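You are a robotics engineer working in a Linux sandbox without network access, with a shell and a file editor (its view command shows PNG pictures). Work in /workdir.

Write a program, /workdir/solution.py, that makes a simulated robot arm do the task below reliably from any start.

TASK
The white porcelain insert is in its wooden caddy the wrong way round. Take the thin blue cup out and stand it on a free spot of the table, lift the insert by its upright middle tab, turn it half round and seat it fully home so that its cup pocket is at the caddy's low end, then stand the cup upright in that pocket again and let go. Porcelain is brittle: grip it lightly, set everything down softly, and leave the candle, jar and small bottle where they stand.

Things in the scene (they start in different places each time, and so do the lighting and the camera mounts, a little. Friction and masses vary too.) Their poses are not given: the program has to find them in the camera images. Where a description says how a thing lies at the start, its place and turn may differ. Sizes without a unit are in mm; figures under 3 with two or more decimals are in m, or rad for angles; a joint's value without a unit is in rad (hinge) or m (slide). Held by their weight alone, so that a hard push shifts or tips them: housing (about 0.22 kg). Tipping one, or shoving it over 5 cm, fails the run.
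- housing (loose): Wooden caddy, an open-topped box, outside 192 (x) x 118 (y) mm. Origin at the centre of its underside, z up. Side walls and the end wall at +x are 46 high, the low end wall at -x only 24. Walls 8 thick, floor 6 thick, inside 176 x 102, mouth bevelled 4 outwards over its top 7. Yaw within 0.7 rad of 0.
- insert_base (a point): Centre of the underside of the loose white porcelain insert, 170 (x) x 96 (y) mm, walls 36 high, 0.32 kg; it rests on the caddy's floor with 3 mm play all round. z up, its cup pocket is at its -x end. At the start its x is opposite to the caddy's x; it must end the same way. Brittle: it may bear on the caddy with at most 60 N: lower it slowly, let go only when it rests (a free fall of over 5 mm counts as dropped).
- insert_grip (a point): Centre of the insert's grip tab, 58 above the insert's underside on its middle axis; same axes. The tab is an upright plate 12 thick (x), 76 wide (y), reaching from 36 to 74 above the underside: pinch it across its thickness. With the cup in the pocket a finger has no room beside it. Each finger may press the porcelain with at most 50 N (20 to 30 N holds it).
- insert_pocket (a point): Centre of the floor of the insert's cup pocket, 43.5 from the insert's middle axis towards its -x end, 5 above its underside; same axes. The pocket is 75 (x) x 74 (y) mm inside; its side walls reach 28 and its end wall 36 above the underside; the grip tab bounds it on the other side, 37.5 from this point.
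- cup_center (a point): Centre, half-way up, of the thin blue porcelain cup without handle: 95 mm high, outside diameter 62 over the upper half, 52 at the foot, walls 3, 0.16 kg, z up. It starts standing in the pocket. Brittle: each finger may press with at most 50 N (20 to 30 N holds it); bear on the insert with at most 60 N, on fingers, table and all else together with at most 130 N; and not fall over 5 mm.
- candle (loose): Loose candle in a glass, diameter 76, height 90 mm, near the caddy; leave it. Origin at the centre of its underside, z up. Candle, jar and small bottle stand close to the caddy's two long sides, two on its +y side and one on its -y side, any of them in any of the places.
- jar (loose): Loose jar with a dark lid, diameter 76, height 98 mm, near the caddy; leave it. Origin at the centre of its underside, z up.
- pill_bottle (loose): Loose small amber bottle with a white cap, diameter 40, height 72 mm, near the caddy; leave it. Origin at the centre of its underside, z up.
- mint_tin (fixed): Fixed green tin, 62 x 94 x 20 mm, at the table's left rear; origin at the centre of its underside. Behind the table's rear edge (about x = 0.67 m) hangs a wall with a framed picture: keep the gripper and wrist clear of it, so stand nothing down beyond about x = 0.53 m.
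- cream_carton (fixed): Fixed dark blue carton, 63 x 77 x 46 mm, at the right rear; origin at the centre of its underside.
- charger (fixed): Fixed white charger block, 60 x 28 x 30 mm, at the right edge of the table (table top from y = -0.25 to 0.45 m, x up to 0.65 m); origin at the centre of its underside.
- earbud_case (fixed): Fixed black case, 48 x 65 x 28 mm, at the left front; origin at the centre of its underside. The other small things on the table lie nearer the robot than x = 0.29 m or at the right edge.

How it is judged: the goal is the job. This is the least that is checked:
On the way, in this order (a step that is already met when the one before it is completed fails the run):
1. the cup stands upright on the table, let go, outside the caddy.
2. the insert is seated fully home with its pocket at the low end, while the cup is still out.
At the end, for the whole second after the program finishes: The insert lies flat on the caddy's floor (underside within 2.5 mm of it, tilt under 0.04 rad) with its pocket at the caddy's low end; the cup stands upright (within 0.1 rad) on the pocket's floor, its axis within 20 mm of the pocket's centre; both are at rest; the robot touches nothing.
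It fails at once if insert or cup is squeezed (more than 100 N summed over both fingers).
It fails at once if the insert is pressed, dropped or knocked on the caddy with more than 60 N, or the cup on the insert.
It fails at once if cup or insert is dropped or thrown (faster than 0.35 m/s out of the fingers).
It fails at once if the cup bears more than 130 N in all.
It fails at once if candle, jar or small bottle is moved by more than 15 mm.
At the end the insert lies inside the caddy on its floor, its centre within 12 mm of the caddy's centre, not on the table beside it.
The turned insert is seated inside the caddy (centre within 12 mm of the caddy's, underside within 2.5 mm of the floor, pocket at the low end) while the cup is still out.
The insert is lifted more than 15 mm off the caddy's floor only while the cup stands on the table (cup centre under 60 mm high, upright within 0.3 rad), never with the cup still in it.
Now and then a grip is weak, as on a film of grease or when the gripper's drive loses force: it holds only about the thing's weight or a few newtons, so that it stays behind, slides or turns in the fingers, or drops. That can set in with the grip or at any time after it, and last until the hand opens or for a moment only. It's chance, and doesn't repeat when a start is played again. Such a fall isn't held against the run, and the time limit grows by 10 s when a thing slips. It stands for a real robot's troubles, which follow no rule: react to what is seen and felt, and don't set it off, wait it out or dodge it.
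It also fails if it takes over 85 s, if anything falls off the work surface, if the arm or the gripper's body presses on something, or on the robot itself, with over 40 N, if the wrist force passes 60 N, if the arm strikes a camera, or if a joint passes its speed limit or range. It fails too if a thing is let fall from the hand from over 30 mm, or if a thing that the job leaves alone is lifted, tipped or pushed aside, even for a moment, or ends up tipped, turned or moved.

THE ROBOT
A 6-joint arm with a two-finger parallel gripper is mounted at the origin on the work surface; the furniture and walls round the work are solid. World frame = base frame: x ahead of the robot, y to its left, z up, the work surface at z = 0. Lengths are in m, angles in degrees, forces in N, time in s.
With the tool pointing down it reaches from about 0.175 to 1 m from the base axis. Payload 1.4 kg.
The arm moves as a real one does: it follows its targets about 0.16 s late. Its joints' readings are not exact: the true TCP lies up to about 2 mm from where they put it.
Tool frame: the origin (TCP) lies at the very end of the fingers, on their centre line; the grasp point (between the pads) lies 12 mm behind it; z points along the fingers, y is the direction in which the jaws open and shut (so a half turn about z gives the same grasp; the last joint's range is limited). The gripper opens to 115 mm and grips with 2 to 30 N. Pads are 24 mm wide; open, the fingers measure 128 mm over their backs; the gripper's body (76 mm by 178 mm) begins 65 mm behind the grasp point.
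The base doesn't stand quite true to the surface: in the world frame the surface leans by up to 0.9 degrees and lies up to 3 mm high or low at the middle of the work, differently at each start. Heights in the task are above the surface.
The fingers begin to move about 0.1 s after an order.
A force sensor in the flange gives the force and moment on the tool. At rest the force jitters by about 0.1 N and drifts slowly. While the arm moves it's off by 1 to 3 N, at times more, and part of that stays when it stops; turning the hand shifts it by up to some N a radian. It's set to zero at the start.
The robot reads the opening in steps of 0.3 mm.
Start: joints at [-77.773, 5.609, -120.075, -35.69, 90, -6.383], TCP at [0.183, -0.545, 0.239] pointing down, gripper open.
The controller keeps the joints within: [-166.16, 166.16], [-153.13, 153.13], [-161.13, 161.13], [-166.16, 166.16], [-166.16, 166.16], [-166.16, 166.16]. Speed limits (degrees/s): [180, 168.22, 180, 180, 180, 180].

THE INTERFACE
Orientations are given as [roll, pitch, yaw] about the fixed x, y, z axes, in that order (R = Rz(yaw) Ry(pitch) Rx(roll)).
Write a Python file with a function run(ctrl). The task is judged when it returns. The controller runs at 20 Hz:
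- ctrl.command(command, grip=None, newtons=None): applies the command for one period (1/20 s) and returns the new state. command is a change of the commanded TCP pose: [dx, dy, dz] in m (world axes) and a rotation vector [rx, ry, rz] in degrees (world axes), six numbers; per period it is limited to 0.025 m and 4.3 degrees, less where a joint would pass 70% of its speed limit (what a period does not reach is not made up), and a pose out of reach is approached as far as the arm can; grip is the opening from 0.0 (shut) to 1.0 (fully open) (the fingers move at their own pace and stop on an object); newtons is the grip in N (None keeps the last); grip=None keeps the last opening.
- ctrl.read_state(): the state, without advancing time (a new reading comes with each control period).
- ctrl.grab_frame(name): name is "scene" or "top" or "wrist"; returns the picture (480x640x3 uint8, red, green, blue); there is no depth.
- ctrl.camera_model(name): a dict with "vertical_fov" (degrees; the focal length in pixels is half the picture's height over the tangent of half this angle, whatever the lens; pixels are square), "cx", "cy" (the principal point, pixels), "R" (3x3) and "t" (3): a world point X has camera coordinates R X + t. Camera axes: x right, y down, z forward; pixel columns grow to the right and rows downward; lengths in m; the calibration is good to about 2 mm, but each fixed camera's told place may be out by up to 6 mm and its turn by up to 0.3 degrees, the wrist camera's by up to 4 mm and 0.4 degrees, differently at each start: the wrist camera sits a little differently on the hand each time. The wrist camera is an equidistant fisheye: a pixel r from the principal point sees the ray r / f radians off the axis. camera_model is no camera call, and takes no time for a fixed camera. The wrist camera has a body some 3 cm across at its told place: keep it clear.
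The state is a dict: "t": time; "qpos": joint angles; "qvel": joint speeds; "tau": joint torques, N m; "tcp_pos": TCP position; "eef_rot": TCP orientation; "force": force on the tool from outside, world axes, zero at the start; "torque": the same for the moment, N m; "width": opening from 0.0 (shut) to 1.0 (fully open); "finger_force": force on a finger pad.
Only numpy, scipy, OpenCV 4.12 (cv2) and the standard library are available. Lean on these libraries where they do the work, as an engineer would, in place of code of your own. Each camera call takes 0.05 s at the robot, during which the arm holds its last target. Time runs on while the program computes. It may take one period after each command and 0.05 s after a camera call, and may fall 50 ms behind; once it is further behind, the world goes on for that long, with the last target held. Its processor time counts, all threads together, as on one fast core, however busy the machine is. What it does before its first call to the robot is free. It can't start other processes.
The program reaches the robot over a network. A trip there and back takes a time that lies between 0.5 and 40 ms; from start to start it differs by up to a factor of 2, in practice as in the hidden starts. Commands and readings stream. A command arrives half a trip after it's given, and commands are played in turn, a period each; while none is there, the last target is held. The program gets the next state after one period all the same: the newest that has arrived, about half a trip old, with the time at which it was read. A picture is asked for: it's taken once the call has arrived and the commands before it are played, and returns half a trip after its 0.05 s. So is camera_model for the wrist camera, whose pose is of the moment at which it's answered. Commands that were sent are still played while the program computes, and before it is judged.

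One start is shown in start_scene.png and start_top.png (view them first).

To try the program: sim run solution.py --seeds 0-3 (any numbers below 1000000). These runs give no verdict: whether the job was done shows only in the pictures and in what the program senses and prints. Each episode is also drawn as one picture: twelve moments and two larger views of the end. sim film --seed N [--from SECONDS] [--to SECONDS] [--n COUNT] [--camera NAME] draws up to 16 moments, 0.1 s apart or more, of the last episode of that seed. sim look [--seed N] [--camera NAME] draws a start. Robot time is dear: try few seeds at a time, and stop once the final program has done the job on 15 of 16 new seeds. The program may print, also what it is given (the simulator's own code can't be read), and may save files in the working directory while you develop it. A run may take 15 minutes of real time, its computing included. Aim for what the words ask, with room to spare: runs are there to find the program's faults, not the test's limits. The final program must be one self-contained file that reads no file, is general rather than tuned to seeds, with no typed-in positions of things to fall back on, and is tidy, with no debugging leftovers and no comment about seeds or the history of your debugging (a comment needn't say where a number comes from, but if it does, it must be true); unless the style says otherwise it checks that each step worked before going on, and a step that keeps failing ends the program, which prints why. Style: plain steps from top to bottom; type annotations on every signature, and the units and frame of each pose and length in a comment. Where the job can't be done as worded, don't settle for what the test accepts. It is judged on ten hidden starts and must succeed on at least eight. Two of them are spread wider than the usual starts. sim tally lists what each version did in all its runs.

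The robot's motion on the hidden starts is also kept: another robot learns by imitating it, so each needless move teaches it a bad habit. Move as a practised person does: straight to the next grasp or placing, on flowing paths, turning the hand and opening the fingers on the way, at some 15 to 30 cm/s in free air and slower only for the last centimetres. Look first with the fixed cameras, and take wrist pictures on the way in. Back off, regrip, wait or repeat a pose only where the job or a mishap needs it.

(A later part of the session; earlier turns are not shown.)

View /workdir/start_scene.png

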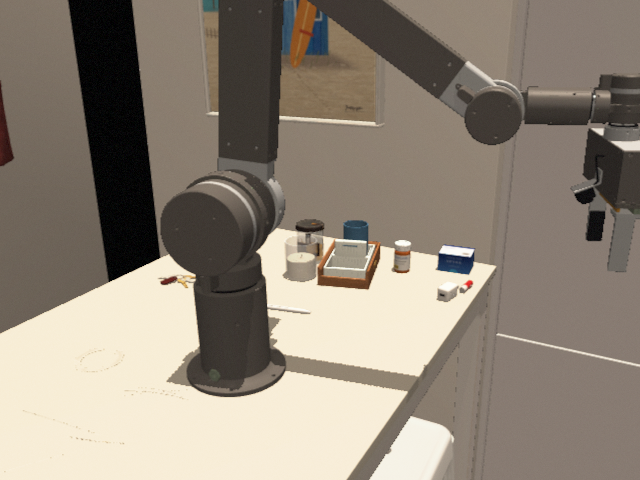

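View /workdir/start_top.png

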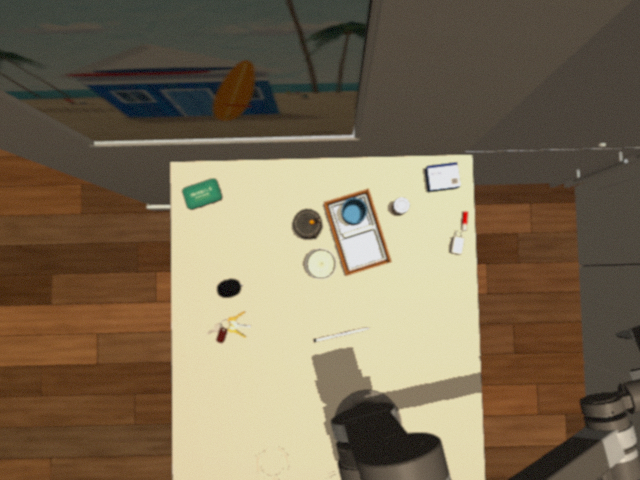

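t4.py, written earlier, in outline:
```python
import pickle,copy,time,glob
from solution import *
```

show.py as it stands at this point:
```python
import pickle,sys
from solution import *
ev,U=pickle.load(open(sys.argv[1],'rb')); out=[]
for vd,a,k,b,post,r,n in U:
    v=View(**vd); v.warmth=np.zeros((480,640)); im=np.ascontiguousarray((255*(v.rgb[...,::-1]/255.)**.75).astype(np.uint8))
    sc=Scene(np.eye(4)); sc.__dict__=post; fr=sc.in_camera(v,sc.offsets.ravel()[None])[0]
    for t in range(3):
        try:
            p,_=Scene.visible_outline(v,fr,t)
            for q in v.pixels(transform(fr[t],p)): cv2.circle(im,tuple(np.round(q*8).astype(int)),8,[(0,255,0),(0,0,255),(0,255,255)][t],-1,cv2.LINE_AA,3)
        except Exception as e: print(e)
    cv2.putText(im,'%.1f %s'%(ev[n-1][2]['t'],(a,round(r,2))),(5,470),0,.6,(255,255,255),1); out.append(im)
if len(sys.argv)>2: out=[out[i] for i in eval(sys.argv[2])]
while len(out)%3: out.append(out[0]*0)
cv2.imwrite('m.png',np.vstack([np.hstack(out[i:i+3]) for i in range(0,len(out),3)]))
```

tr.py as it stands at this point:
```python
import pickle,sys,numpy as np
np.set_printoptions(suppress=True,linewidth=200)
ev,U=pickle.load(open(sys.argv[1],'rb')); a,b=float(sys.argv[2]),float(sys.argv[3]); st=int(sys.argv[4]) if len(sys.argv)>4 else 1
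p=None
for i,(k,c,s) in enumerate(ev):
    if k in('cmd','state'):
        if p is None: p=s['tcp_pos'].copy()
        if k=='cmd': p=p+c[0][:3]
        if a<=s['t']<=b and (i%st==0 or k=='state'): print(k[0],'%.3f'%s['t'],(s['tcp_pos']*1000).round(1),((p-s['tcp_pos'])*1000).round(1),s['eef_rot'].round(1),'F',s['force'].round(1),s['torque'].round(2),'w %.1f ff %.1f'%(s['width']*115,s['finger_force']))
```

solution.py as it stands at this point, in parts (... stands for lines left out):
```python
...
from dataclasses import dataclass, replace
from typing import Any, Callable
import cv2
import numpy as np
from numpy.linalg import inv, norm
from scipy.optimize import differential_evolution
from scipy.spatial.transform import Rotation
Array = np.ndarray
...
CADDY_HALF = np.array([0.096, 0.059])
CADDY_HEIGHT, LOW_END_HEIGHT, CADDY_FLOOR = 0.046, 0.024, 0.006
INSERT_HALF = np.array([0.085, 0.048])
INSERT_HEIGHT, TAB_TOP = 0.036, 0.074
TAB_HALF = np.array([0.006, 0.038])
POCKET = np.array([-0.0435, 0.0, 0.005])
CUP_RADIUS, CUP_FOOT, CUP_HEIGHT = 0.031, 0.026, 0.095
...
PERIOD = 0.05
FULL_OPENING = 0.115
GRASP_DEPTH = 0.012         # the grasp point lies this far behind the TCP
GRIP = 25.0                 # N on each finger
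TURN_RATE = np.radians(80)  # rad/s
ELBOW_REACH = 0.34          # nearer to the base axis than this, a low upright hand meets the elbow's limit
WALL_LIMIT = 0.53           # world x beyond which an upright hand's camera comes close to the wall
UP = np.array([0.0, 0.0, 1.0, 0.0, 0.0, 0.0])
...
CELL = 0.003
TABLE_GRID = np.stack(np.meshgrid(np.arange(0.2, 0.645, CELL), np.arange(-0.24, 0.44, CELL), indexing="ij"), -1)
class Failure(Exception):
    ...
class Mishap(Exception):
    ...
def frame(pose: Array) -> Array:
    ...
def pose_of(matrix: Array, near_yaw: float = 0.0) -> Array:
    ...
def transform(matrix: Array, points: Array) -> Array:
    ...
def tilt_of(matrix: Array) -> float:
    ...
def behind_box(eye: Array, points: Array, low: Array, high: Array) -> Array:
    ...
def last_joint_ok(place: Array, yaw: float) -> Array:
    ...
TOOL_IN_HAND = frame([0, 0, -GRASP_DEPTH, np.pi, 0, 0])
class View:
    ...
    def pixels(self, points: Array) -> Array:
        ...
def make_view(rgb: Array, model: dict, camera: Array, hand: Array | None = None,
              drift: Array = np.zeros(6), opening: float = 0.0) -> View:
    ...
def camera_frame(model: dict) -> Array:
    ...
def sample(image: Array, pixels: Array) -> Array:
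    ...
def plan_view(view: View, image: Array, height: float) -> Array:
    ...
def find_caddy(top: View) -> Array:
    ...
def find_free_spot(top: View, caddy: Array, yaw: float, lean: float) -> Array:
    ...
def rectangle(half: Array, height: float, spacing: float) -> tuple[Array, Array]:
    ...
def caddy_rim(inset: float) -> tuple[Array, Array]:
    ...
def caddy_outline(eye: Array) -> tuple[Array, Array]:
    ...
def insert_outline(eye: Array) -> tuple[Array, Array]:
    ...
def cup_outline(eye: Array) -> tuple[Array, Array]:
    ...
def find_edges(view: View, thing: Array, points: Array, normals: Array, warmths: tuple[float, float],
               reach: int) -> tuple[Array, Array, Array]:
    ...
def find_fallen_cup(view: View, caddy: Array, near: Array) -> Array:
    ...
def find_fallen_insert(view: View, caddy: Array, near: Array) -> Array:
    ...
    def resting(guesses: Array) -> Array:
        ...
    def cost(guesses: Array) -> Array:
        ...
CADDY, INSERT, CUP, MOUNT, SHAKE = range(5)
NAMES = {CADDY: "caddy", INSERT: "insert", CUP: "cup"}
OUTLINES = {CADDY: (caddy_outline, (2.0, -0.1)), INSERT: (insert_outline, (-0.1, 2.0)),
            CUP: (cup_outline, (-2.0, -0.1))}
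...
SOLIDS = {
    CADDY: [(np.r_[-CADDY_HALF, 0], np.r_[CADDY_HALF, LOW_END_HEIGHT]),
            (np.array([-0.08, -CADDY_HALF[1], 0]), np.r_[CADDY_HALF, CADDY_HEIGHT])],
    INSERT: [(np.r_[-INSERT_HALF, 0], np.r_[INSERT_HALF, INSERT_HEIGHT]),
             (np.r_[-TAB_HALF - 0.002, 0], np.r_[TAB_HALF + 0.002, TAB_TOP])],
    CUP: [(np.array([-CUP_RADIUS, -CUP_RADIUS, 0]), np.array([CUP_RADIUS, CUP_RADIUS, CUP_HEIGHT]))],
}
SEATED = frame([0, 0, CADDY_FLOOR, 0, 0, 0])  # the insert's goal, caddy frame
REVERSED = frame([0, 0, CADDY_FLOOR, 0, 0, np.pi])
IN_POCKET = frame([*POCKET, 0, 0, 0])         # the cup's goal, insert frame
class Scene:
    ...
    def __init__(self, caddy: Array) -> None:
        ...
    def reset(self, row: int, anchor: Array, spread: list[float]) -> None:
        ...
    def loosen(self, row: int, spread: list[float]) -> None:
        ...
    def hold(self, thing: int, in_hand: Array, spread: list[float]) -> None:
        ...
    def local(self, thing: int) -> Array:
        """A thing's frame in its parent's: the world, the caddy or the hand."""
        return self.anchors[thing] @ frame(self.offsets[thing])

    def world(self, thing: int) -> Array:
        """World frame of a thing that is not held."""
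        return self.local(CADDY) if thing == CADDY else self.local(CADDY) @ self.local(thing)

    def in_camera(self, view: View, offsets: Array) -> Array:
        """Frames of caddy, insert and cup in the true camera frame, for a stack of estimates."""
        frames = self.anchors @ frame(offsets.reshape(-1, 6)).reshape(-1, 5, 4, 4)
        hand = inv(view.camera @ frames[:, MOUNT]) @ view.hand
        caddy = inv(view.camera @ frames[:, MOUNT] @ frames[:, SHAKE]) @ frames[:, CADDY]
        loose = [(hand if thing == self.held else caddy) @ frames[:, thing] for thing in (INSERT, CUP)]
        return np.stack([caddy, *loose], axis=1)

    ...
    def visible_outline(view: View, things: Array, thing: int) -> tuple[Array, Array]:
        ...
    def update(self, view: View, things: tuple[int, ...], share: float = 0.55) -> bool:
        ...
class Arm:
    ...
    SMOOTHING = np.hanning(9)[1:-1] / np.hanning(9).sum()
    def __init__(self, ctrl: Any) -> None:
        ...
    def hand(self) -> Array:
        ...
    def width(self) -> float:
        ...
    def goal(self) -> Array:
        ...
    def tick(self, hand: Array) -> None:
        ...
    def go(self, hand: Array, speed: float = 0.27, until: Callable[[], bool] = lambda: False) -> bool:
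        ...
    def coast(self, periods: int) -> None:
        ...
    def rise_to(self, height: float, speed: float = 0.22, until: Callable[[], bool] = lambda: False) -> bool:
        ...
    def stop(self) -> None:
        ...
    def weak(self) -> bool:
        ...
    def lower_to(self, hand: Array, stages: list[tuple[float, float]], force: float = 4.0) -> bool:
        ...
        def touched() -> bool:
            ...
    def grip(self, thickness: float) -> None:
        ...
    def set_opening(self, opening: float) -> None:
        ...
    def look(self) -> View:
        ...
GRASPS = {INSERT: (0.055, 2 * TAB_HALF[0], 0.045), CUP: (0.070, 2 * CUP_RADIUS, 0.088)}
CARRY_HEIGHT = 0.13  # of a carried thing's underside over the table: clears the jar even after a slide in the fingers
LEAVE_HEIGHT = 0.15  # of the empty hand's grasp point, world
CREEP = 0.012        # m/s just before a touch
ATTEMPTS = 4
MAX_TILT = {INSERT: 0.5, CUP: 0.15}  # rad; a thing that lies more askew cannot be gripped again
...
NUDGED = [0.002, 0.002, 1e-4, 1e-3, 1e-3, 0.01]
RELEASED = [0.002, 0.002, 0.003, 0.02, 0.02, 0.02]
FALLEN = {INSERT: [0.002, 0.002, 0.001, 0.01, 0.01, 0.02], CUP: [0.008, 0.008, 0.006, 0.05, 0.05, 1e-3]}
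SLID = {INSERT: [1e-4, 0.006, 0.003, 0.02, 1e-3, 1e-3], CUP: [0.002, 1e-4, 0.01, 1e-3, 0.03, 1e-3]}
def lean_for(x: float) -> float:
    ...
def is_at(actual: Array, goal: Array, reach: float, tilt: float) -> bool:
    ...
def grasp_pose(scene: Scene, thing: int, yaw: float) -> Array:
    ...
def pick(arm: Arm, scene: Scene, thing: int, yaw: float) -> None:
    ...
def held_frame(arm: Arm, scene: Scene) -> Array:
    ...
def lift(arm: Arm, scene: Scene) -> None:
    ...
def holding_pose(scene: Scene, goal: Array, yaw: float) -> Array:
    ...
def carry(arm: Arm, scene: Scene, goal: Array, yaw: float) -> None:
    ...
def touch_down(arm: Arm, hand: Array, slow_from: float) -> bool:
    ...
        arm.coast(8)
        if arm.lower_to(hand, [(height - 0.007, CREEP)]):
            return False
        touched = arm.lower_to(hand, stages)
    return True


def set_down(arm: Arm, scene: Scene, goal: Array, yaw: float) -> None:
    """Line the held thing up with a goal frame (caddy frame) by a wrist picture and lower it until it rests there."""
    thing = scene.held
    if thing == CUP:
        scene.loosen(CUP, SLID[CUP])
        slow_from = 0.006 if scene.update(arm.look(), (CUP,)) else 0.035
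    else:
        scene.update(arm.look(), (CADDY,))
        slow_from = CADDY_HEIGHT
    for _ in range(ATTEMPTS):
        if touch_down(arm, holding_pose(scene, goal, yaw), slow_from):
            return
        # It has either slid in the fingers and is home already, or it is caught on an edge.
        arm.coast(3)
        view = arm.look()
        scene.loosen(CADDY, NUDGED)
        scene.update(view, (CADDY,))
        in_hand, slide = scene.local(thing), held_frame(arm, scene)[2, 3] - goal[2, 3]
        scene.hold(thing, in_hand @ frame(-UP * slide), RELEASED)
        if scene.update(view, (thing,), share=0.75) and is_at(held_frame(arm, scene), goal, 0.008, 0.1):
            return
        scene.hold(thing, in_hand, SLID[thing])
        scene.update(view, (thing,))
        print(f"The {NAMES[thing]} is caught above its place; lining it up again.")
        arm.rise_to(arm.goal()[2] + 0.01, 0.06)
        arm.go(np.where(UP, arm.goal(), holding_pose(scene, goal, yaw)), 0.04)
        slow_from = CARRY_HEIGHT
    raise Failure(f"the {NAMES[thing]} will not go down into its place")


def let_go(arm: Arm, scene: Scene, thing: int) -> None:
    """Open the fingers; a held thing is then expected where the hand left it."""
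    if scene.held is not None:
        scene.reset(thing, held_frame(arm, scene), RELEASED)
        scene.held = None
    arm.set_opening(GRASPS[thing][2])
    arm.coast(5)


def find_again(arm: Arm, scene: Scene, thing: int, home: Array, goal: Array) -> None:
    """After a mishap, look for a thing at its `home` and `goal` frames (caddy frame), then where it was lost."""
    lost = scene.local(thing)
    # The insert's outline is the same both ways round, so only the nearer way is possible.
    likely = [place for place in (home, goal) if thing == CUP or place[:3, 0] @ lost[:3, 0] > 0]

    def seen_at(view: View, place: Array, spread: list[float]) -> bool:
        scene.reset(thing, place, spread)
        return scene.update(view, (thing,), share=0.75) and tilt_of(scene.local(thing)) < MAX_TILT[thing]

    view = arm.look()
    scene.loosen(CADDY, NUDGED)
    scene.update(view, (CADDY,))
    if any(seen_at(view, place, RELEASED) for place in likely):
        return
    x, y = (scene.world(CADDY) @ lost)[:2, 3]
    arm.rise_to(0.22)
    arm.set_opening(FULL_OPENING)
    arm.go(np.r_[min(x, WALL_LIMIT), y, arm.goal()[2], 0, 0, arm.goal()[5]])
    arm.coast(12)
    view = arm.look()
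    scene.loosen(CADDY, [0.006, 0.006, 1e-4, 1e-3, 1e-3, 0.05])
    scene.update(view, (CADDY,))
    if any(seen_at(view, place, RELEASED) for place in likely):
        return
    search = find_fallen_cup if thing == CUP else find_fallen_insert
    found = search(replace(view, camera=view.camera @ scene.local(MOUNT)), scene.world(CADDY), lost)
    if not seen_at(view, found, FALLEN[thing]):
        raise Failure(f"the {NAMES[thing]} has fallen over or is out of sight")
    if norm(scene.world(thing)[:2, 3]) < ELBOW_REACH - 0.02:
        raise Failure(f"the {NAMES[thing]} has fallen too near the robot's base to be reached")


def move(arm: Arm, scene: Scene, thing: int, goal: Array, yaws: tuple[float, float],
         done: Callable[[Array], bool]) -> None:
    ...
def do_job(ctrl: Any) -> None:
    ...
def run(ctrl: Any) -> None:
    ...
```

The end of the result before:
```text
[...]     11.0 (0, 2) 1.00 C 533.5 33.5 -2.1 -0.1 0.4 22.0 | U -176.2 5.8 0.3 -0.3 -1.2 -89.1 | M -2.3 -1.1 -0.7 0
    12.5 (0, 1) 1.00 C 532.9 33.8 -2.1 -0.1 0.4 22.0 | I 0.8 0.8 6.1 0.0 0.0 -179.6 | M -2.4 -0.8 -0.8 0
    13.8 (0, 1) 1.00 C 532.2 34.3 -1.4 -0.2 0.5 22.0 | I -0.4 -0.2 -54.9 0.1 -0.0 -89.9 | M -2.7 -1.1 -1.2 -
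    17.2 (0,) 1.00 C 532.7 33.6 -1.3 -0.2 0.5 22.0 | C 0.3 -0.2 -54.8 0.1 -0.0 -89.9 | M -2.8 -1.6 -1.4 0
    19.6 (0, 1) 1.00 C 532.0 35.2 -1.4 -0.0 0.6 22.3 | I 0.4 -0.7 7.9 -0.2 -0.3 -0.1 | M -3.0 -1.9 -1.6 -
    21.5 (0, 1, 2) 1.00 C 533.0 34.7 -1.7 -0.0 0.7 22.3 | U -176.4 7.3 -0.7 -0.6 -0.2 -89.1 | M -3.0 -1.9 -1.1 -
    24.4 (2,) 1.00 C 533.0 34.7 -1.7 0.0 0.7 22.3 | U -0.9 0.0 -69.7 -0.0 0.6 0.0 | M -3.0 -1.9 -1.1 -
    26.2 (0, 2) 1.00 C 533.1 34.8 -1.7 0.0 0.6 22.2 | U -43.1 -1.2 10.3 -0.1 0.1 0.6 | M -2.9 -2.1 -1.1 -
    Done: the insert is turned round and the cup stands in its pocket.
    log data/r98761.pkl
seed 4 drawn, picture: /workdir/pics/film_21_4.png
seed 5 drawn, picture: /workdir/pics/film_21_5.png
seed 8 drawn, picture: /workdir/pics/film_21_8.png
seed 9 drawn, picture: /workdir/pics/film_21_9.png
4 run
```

```bash
cd /workdir; cp data/r89191.pkl data/drop/caught.pkl; cat > t6.py <<'E'
from t4 import *
ev,U=pickle.load(open('data/drop/caught.pkl','rb'))
for i in range(len(U)):
    if U[i][1]==((0,),) and i>8:
        v,sc,im=load('data/drop/caught.pkl',i); C=sc.world(CADDY); near=inv(C)@v.hand@sc.local(INSERT)
        f=find_fallen_insert(replace(v,camera=v.camera@sc.local(MOUNT)),C,near); print(i,P(near),P(f),P(inv(near)@f))
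E
python3 t6.py; python3 show.py data/drop/caught.pkl "[7,8,10]"; cp m.png a.png; python3 show.py data/r98761.pkl "[0,3,5]";python3 -c "
import cv2,numpy as np
cv2.imwrite('m.png',np.vstack([cv2.imread(f) for f in('a.png','m.png')]))"; python3 tr.py data/r98761.pkl 9.0 10.9 2
```

View /workdir/m.png

```text
11 [1.4, 0.7, 39.9, -0.1, -0.2, -0.0] [0.4, -15.7, 39.0, -9.3, 0.7, 0.8] [-0.9, -16.4, -0.9, -9.3, 0.9, 0.8]
14 [1.7, 1.6, 37.1, -0.1, -0.2, -0.0] [2.1, -17.7, 36.1, -12.3, -1.0, 0.0] [0.4, -19.3, -1.0, -12.3, -0.7, 0.1]
17 [-0.3, 3.3, 33.7, -0.1, -0.2, -0.1] [-0.1, -20.8, 33.8, -17.7, -0.6, -0.2] [0.2, -24.2, 0.1, -17.7, -0.4, -0.2]
c 9.000 [370.  -31.8  82. ] [  0.4   1.3 -15.6] [179.5 -18.4 -67. ] F [-0.3  0.9 -1.8] [ 0.29  0.12 -0.  ] w 59.6 ff 25.0
c 9.100 [369.4 -31.6  71.9] [ 1.   1.1 -9.9] [179.4 -18.3 -66.9] F [-1.   0.3 -2. ] [0.3  0.11 0.  ] w 59.6 ff 25.0
c 9.200 [369.8 -31.7  65.7] [ 0.6  1.2 -5.7] [179.4 -18.4 -67. ] F [-0.2  0.4  0.7] [0.19 0.04 0.01] w 62.6 ff 0.0
c 9.300 [370.2 -31.8  62.6] [ 0.2  1.2 -3.7] [179.5 -18.5 -67. ] F [-0.9 -0.4  0.7] [ 0.05  0.13 -0.02] w 62.9 ff 0.2
c 9.400 [370.9 -31.8  61.8] [-0.5  1.3 -4.1] [179.7 -18.6 -67. ] F [-1.9  0.9  6.1] [-0.13  0.48 -0.1 ] w 61.9 ff 25.0
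c 9.500 [371.7 -32.1  61.8] [-1.3  1.5 -1. ] [179.8 -18.8 -67.1] F [-3.9  1.  14.1] [-0.46  0.9  -0.2 ] w 61.9 ff 24.9
c 9.600 [371.4 -31.6  61.9] [-1.   1.1  0. ] [179.7 -18.7 -67. ] F [-0.3 -0.  -0.3] [ 0.15  0.05 -0.  ] w 61.9 ff 25.0
c 9.700 [371.2 -31.4  62.6] [-0.8  0.8  0.6] [179.7 -18.5 -67. ] F [-0.1  0.4 -1.4] [0.27 0.09 0.  ] w 61.9 ff 25.0
c 9.800 [371.2 -31.3  63.9] [-0.8  0.8 -0. ] [179.7 -18.5 -67. ] F [-0.2  0.2 -1.4] [0.28 0.1  0.  ] w 61.9 ff 25.0
c 9.900 [371.  -31.3  64.8] [-0.6  0.7 -0.9] [179.7 -18.5 -67. ] F [ 0.1  0.4 -1.2] [ 0.27  0.1  -0.  ] w 61.9 ff 25.0
c 10.000 [370.9 -31.2  65. ] [-0.5  0.7 -1.1] [179.6 -18.5 -67. ] F [-0.1  0.6 -1.8] [ 0.27  0.1  -0.01] w 61.9 ff 25.0
c 10.100 [370.8 -31.3  65. ] [-0.4  0.7 -1.4] [179.6 -18.5 -67. ] F [-0.2  0.5 -1.8] [0.26 0.11 0.  ] w 61.9 ff 25.0
c 10.200 [370.7 -31.3  64.8] [-0.3  0.7 -2.1] [179.6 -18.5 -66.9] F [-0.2  0.5 -1.6] [ 0.26  0.11 -0.01] w 61.9 ff 25.0
c 10.300 [370.6 -31.3  64.3] [-0.2  0.7 -2.8] [179.6 -18.5 -66.9] F [ 0.1  0.3 -1.8] [0.26 0.1  0.01] w 61.9 ff 25.0
c 10.400 [370.3 -31.2  63.1] [ 0.1  0.7 -2.7] [179.5 -18.5 -66.9] F [ 0.2  0.5 -1.9] [ 0.28  0.1  -0.  ] w 61.9 ff 25.0
c 10.500 [370.  -31.3  61.8] [ 0.4  0.8 -2.6] [179.5 -18.5 -66.9] F [-1.9  1.2  4. ] [ 0.11  0.21 -0.04] w 61.9 ff 25.0
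c 10.600 [371.  -31.8  61.7] [-0.6  1.2 -1.1] [179.7 -18.7 -67. ] F [-3.4  1.9 13.4] [-0.36  0.72 -0.15] w 61.9 ff 24.9
s 10.708 [371.2 -31.8  61.8] [-0.8  1.3 -1.2] [179.7 -18.7 -67. ] F [-2.1  0.7  9. ] [-0.26  0.48 -0.09] w 61.9 ff 24.9
c 10.758 [371.2 -31.8  61.8] [-0.8  1.3 -1.2] [179.7 -18.7 -67. ] F [-1.1  0.1  7.2] [-0.21  0.27 -0.04] w 61.9 ff 24.9
c 10.858 [370.9 -31.5  61.5] [-0.5  0.9 -0.9] [179.6 -18.6 -67. ] F [-0.3  0.5  1. ] [0.19 0.07 0.01] w 64.6 ff 0.0
```

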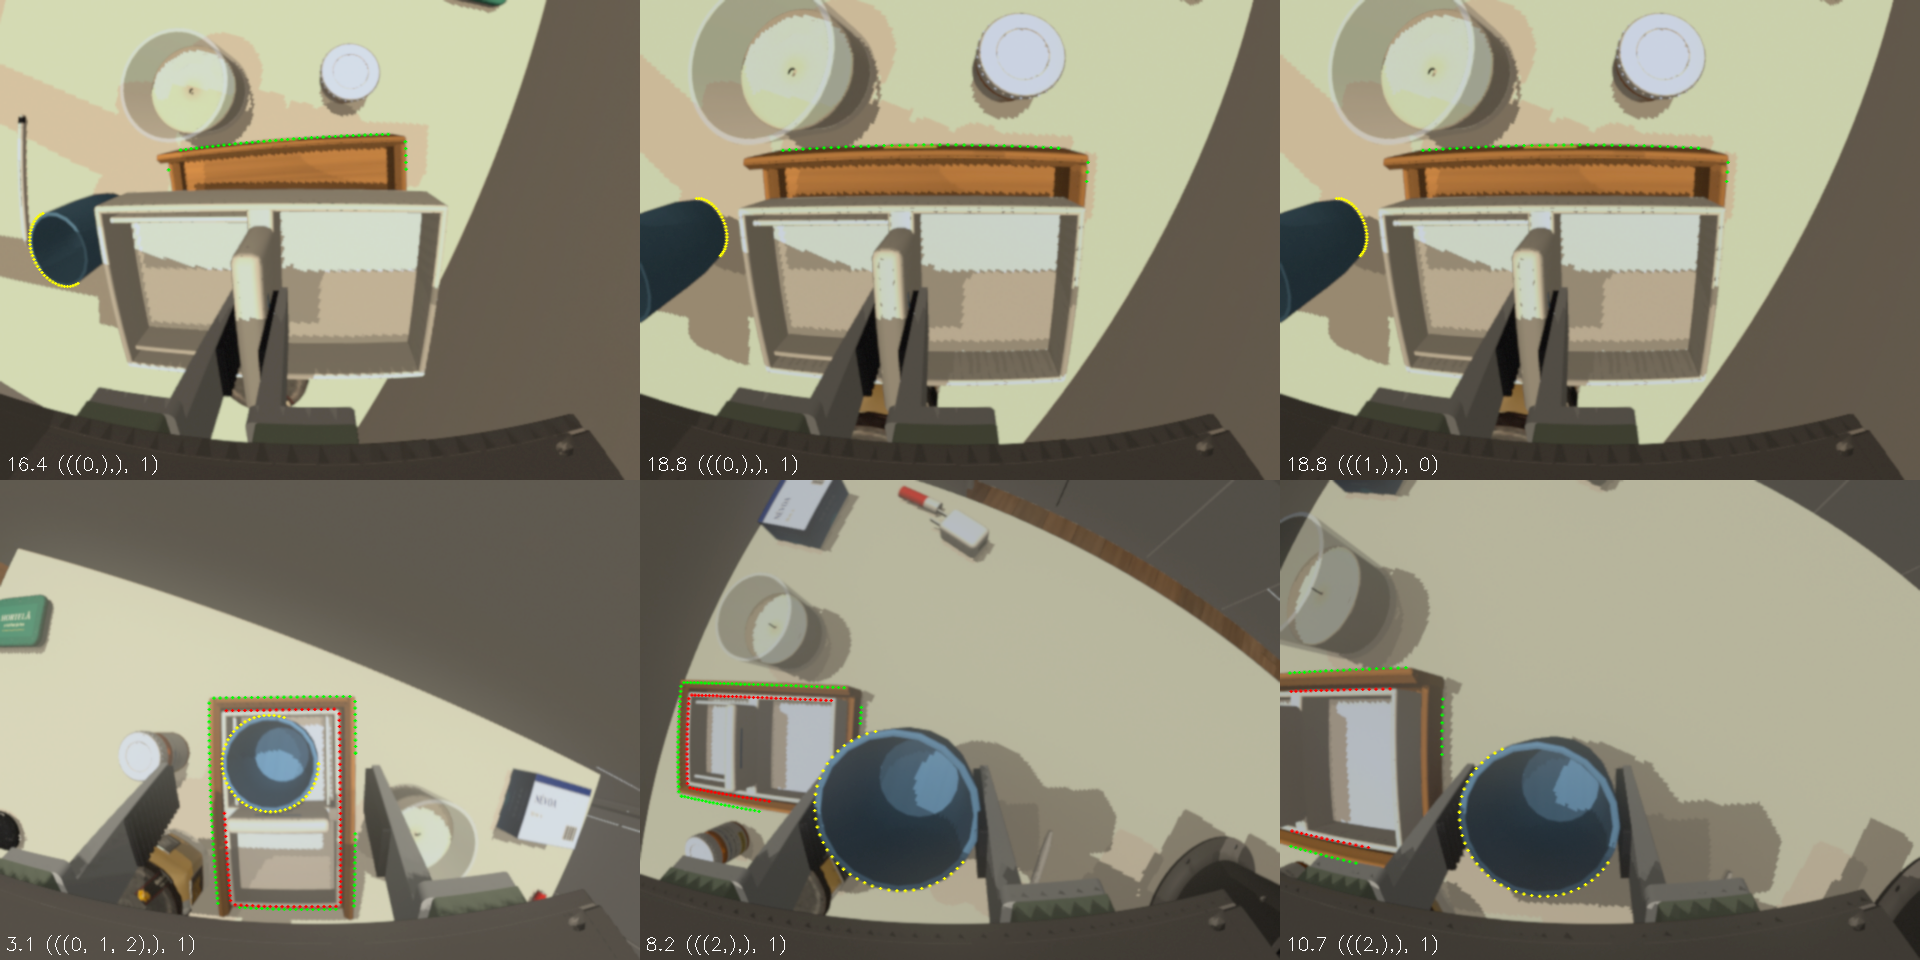

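```bash
cd /workdir; python3 - <<'E'
s=open('solution.py').read()
def rep(a,b):
    global s
    assert s.count(a)==1,(s.count(a),a); s=s.replace(a,b)
a=s.index("def set_down"); b=s.index("def let_go")
s=s[:a]+'''def rests_at_goal(arm: Arm, scene: Scene, goal: Array) -> bool:
    """After an early touch, measure anew how the thing sits in the hand.

    True if it has only slid in the fingers and is at its goal frame (caddy frame); False if it is caught on an edge.
    """
    thing, in_hand = scene.held, scene.local(scene.held)
    arm.coast(3)
    view = arm.look()
    scene.loosen(CADDY, NUDGED)
    scene.update(view, (CADDY,))
    expected = held_frame(arm, scene)
    scene.hold(thing, in_hand @ frame(UP * (goal[2, 3] - expected[2, 3])), RELEASED)
    if scene.update(view, (thing,), share=0.75) and is_at(held_frame(arm, scene), goal, 0.008, 0.1):
        return True
    if thing == CUP:
        scene.hold(CUP, in_hand, SLID)
        scene.update(view, (CUP,))
    else:
        found = find_fallen_insert(scene.corrected(view), scene.world(CADDY), expected)
        along_pads = pose_of(inv(expected) @ found) * [0, 1, 1, 1, 0, 0]
        scene.hold(INSERT, in_hand @ frame(along_pads), RELEASED)
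    return False


def set_down(arm: Arm, scene: Scene, goal: Array, yaw: float) -> None:
    """Line the held thing up with a goal frame (caddy frame) by a wrist picture and lower it until it rests there."""
    thing = scene.held
    if thing == CUP:
        scene.loosen(CUP, SLID)
        slow_from = 0.006 if scene.update(arm.look(), (CUP,)) else 0.035
    else:
        scene.update(arm.look(), (CADDY,))
        slow_from = CADDY_HEIGHT
    for _ in range(ATTEMPTS):
        if touch_down(arm, holding_pose(scene, goal, yaw), slow_from) or rests_at_goal(arm, scene, goal):
            return
        print(f"The {NAMES[thing]} is caught above its place; lining it up again.")
        slow_from = held_frame(arm, scene)[2, 3] - goal[2, 3] + 0.015
        arm.rise_to(arm.goal()[2] + 0.015, 0.06)
        arm.go(holding_pose(scene, goal, yaw) + UP * slow_from, 0.04)
        arm.coast(4)
    raise Failure(f"the {NAMES[thing]} will not go down into its place")


'''+s[b:]
a=s.index("SLID = {"); b=s.index("\n",a)
s=s[:a]+"SLID = [0.002, 1e-4, 0.01, 1e-3, 0.03, 1e-3]  # the cup between the pads"+s[b:]
rep("replace(view, camera=view.camera @ scene.local(MOUNT))","scene.corrected(view)")
rep('''    def in_camera(self''','''    def corrected(self, view: View) -> View:
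        """A wrist view with the estimated error of the camera's mount taken out."""
        return replace(view, camera=view.camera @ self.local(MOUNT))

    def in_camera(self''')
open('solution.py','w').write(s)
s=open('wrap.txt').read()
s=s.replace("if grip==0 and s.last!=0: s.n+=1; s.k=0","if grip==0 and s.last!=0: s.n=(2 if s.last<.5 else 1)+10*s.fired; s.k=0").replace("s.last=1","s.last=1; s.fired=0").replace("+.03\n","+.03; s.fired=1\n")
open('wrap.txt','w').write(s)
E
(cat solution.py wrap.txt hook.txt; echo "_DROP={98761:(2,68),69449:(2,33)}; _LIE={89191:[0,.009,0,0,0,0]}") > dev.py; sim run dev.py --seeds 7,8,9 | cut -c1-120
```

```text
seed 7: ran (30.21 s, 0.69 s of it while the program computed)
  peaks (forces smoothed over 0.04 s; joint_speed as a share of its limit): {'wrist_N': 17.16, 'joint_speed': 0.52}
  printed:
    3.2 (0, 1, 2) 1.00 C 498.8 125.5 0.5 0.2 0.1 -22.2 | U 42.6 0.5 11.0 -0.0 0.0 -180.0 | M -0.1 -0.1 0.2 0.
    6.6 (2,) 1.00 C 498.7 124.5 0.4 0.2 0.1 -22.2 | U -4.7 0.0 -70.8 0.1 3.3 -0.0 | M 0.2 -0.3 0.1 0.0
    8.5 (0, 2) 1.00 C 500.4 124.2 0.3 0.3 0.1 -22.3 | U -175.2 -3.2 -1.0 -0.0 0.8 -90.7 | M 0.3 -1.5 -0.3 0.
    9.9 (0, 1) 1.00 C 500.7 124.8 0.1 0.5 0.0 -22.2 | I -0.3 0.5 6.1 -0.0 0.0 -179.7 | M -0.1 -1.1 -0.6 0
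    11.2 (0, 1) 1.00 C 500.3 125.0 0.4 0.6 0.0 -22.2 | I 0.1 -0.2 -54.9 -0.2 0.0 -89.9 | M -0.1 -0.9 -0.3 0
    Trouble with the insert at 12.8 s: it slipped out of the fingers.
    13.1 (0,) 1.00 C 500.4 123.9 0.4 0.6 0.0 -22.2 | C 1.3 0.4 131.4 0.1 -0.1 -127.9 | M -0.1 -1.0 -0.3 0
    13.1 (1,) NOMATCH C 500.4 123.9 0.4 0.6 0.0 -22.2 | I 0.0 0.6 6.0 -0.0 -0.0 -179.6 | M -0.1 -1.0 -0.3 0
    14.0 (0,) 1.00 C 500.5 123.8 0.4 0.6 -0.0 -22.2 | C 0.0 0.6 6.0 -0.0 -0.0 -179.6 | M -0.1 -1.1 -0.3 0
    14.0 (1,) NOMATCH C 500.5 123.8 0.4 0.6 -0.0 -22.2 | I 0.0 0.6 6.0 -0.0 -0.0 -179.6 | M -0.1 -1.1 -0.3 0
    14.0 (1,) 1.00 C 500.5 123.9 0.4 0.6 -0.0 -22.2 | I 3.4 -12.9 46.9 -0.8 0.3 -139.0 | M -0.1 -1.1 -0.3 0
    15.4 (0, 1) 1.00 C 500.5 124.2 0.3 0.7 0.0 -22.1 | I 3.3 -13.4 46.7 -0.8 0.3 -139.1 | M -0.2 -1.1 -0.4 0
    16.6 (0, 1) NOMATCH C 500.5 124.2 0.3 0.7 0.0 -22.1 | I 0.0 0.0 -55.0 0.0 0.0 -90.0 | M -0.2 -1.1 -0.4 0
    19.2 (0,) 1.00 C 500.8 124.6 0.3 0.7 -0.0 -22.2 | C 0.0 0.0 -55.0 0.0 0.0 -90.0 | M -0.1 -1.0 -0.3 0
    21.6 (0, 1) 1.00 C 500.6 124.6 0.3 0.7 -0.1 -22.3 | I 0.9 -0.0 7.5 -0.0 -0.0 0.2 | M 0.0 -0.9 -0.3 0.
    23.6 (0, 1, 2) 1.00 C 500.6 124.4 0.3 0.7 -0.1 -22.2 | U -175.2 -3.0 -0.9 -0.3 0.3 -90.7 | M 0.0 -0.9 -0.2 0.
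    26.4 (2,) 1.00 C 500.7 124.4 0.3 0.7 -0.1 -22.2 | U -0.9 0.2 -69.8 0.0 0.1 -0.0 | M 0.1 -1.0 -0.2 0.
    28.2 (0, 2) 1.00 C 500.6 124.3 0.4 0.7 -0.1 -22.2 | U -41.7 0.3 10.6 -0.0 0.2 -0.7 | M 0.1 -1.0 -0.2 0.
    Done: the insert is turned round and the cup stands in its pocket.
    log data/r69449.pkl
seed 8: ran (30.6 s, 0.82 s of it while the program computed)
  peaks (forces smoothed over 0.04 s; joint_speed as a share of its limit): {'wrist_N': 13.8, 'joint_speed': 0.43}
  printed:
    3.3 (0, 1, 2) 1.00 C 512.7 126.7 -1.6 0.1 0.4 22.5 | U 48.1 0.1 11.0 0.0 -0.0 -180.0 | M 0.0 0.2 -0.7 0.1
    6.7 (2,) 1.00 C 513.5 126.4 -1.6 0.1 0.3 22.5 | U -15.0 0.0 -71.7 -0.0 11.1 0.0 | M 0.6 -0.4 -0.9 0.
    8.4 (0, 2) 1.00 C 514.6 126.2 -1.5 0.0 0.3 22.6 | U -175.2 1.4 -0.8 -0.2 0.0 -89.6 | M 0.5 -0.9 -1.0 0.
    9.9 (0, 1) 1.00 C 514.7 127.2 -1.2 0.2 0.3 22.8 | I 0.7 -0.1 6.1 -0.0 0.0 179.9 | M 0.3 -0.4 -1.9 0.
    11.2 (0, 1) 1.00 C 513.8 127.3 -0.9 0.0 0.3 22.8 | I -0.3 -0.2 -54.0 0.0 -0.0 -89.9 | M 0.0 -0.8 -1.6 0.
    14.6 (0,) 1.00 C 514.1 127.2 -0.9 0.0 0.3 22.9 | C 8.9 -0.1 -54.0 0.0 0.0 -89.9 | M 0.0 -0.9 -1.6 0.
    18.4 (0,) 1.00 C 514.6 126.0 -0.9 0.0 0.3 22.9 | C 8.9 -0.1 -54.0 0.0 0.0 -89.9 | M 0.0 -0.9 -1.7 0.
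    18.4 (1,) NOMATCH C 514.6 126.0 -0.9 0.0 0.3 22.9 | I 8.9 -0.1 -83.9 0.0 0.0 -89.9 | M 0.0 -0.9 -1.7 0.
    The insert is caught above its place; lining it up again.
    22.0 (0, 1) 1.00 C 514.4 125.6 -0.9 0.1 0.3 22.9 | I 1.3 -1.5 6.5 0.3 -0.1 0.0 | M 0.1 -1.1 -1.7 0.
    24.0 (0, 1, 2) 1.00 C 514.7 125.3 -0.4 0.1 0.2 23.0 | U -175.5 2.9 -1.3 -0.5 0.0 -89.6 | M 0.1 -1.1 -2.0 0.
    26.8 (2,) 1.00 C 514.8 125.3 -0.3 0.1 0.2 23.0 | U -1.3 0.2 -68.9 -0.0 0.7 0.0 | M 0.2 -1.1 -2.1 0.
    28.5 (0, 2) 1.00 C 514.7 125.5 -0.5 0.1 0.2 23.0 | U -41.4 -2.6 10.4 -0.2 0.4 -0.0 | M 0.2 -1.3 -1.9 0.
    Done: the insert is turned round and the cup stands in its pocket.
    log data/r89191.pkl
seed 9: ran (37.73 s, 0.82 s of it while the program computed)
  peaks (forces smoothed over 0.04 s; joint_speed as a share of its limit): {'wrist_N': 14.94, 'joint_speed': 0.5}
  printed:
    3.1 (0, 1, 2) 1.00 C 534.3 34.2 -2.6 -0.1 0.4 22.1 | U 48.3 1.8 11.0 0.0 -0.0 -180.0 | M -0.2 -0.4 -1.1 0
    6.5 (2,) 1.00 C 534.3 36.4 -2.5 -0.1 0.4 22.1 | U -25.3 -0.0 -67.5 0.0 19.0 0.0 | M -1.9 -1.2 -1.2 0
    8.2 (0, 2) 1.00 C 533.0 34.6 -2.0 -0.1 0.4 22.1 | U -172.9 2.5 0.5 -0.5 -0.7 -89.2 | M -2.2 -0.2 -1.0 0
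    9.6 (0, 1) 1.00 C 532.7 34.5 -2.0 -0.2 0.4 22.0 | I 0.8 0.8 6.1 -0.0 0.0 -179.6 | M -2.2 -0.1 -0.9 0
    10.9 (0, 1) 1.00 C 531.8 34.8 -1.6 -0.3 0.5 22.0 | I -0.6 -0.3 -54.3 0.0 -0.0 -89.9 | M -2.6 -0.5 -0.7 0
    Trouble with the insert at 14.3 s: it slipped out of the fingers.
    14.6 (0,) NOMATCH C 531.8 34.8 -1.6 -0.3 0.5 22.0 | C 1.5 -1.4 126.3 -0.2 -0.6 -2.4 | M -2.6 -0.5 -0.7 0
    14.6 (1,) NOMATCH C 531.8 34.8 -1.6 -0.3 0.5 22.0 | I 0.0 0.0 6.0 0.0 0.0 0.0 | M -2.6 -0.5 -0.7 0
    15.6 (0,) NOMATCH C 531.8 34.8 -1.6 -0.3 0.5 22.0 | C 0.0 0.0 6.0 0.0 0.0 0.0 | M -2.6 -0.5 -0.7 0
    15.6 (1,) NOMATCH C 531.8 34.8 -1.6 -0.3 0.5 22.0 | I 0.0 0.0 6.0 0.0 0.0 0.0 | M -2.6 -0.5 -0.7 0
    15.6 (1,) 1.00 C 531.9 32.7 -1.6 -0.3 0.5 22.3 | I -1.1 3.6 47.0 2.0 -0.7 -13.0 | M -2.6 -0.5 -0.8 0
    19.2 (0, 1) NOMATCH C 531.9 32.7 -1.6 -0.3 0.5 22.3 | I -1.1 3.6 47.0 2.0 -0.7 -13.0 | M -2.6 -0.5 -0.8 0
    Trouble with the insert at 19.2 s: it is not where it was expected.
    19.5 (0,) 1.00 C 531.6 35.6 -1.4 -0.3 0.5 21.4 | C -1.4 2.4 47.1 2.0 -0.6 -12.5 | M -2.6 -0.6 -0.9 0
    19.5 (1,) NOMATCH C 531.6 35.6 -1.4 -0.3 0.5 21.4 | I -1.1 3.6 47.0 2.0 -0.7 -13.0 | M -2.6 -0.6 -0.9 0
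    19.5 (1,) NOMATCH C 531.6 35.6 -1.4 -0.3 0.5 21.4 | I 0.0 0.0 6.0 0.0 0.0 0.0 | M -2.6 -0.6 -0.9 0
    20.4 (0,) NOMATCH C 531.6 35.6 -1.4 -0.3 0.5 21.4 | C 0.0 0.0 6.0 0.0 0.0 0.0 | M -2.6 -0.6 -0.9 0
    20.4 (1,) 1.00 C 532.1 30.8 -1.4 -0.3 0.5 21.4 | I -1.2 3.1 47.0 2.0 -0.6 -13.0 | M -2.6 -0.6 -0.9 0
    20.9 (0, 1) 1.00 C 531.9 34.3 -1.4 -0.3 0.5 21.3 | I -2.6 -0.6 46.7 2.0 -0.5 -12.9 | M -2.6 -0.6 -0.9 0
    22.2 (0, 1) NOMATCH C 531.9 34.3 -1.4 -0.3 0.5 21.3 | I 0.0 0.0 -55.0 0.0 0.0 90.0 | M -2.6 -0.6 -0.9 0
    Trouble with the insert at 22.5 s: the grip is weak.
    22.8 (0,) NOMATCH C 531.9 34.3 -1.4 -0.3 0.5 21.3 | C -2.7 -0.6 47.0 2.0 -0.5 -12.9 | M -2.6 -0.6 -0.9 0
    22.8 (1,) NOMATCH C 531.9 34.3 -1.4 -0.3 0.5 21.3 | I -1.2 3.1 47.0 2.0 -0.6 -13.0 | M -2.6 -0.6 -0.9 0
    22.8 (1,) NOMATCH C 531.9 34.3 -1.4 -0.3 0.5 21.3 | I 0.0 0.0 6.0 0.0 0.0 0.0 | M -2.6 -0.6 -0.9 0
    24.1 (0,) NOMATCH C 531.9 34.3 -1.4 -0.3 0.5 21.3 | C 0.0 0.0 6.0 0.0 0.0 0.0 | M -2.6 -0.6 -0.9 0
    24.1 (1,) 1.00 C 532.3 30.8 -1.4 -0.3 0.5 21.7 | I -1.3 2.7 46.8 1.9 -0.5 -12.9 | M -2.6 -0.6 -0.9 0
    24.6 (0, 1) 1.00 C 531.9 34.5 -1.4 -0.3 0.5 21.3 | I -2.4 -0.7 46.6 2.0 -0.4 -12.8 | M -2.6 -0.6 -1.0 0
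    25.9 (0, 1) NOMATCH C 531.9 34.5 -1.4 -0.3 0.5 21.3 | I 0.0 0.0 -55.0 0.0 0.0 90.0 | M -2.6 -0.6 -1.0 0
    26.9 (0,) 1.00 C 531.5 36.2 -1.5 -0.2 0.6 21.5 | C 0.0 0.0 -55.0 0.0 0.0 90.0 | M -2.6 -0.7 -0.9 -
    29.2 (0, 1) 1.00 C 531.3 35.4 -1.5 -0.2 0.5 21.7 | I 0.8 2.0 6.3 -0.1 0.1 0.2 | M -2.7 -0.7 -1.0 -
    31.2 (0, 1, 2) 1.00 C 531.8 35.5 -1.8 -0.0 0.6 21.9 | U -172.9 0.7 -0.7 -0.9 -0.2 -89.2 | M -3.0 -1.3 -0.6 -
    34.0 (2,) 1.00 C 531.8 35.5 -1.7 -0.0 0.6 21.9 | U -1.0 0.1 -69.9 -0.0 0.6 0.0 | M -2.9 -1.3 -0.6 -
    35.7 (0, 2) 1.00 C 531.9 35.5 -1.7 0.0 0.6 21.9 | U -42.7 1.6 10.3 -0.1 0.5 1.0 | M -2.9 -1.4 -0.6 -
    Done: the insert is turned round and the cup stands in its pocket.
    log data/r98761.pkl
seed 7 drawn, picture: /workdir/pics/film_24_7.png
seed 8 drawn, picture: /workdir/pics/film_24_8.png
seed 9 drawn, picture: /workdir/pics/film_24_9.png
3 run
```

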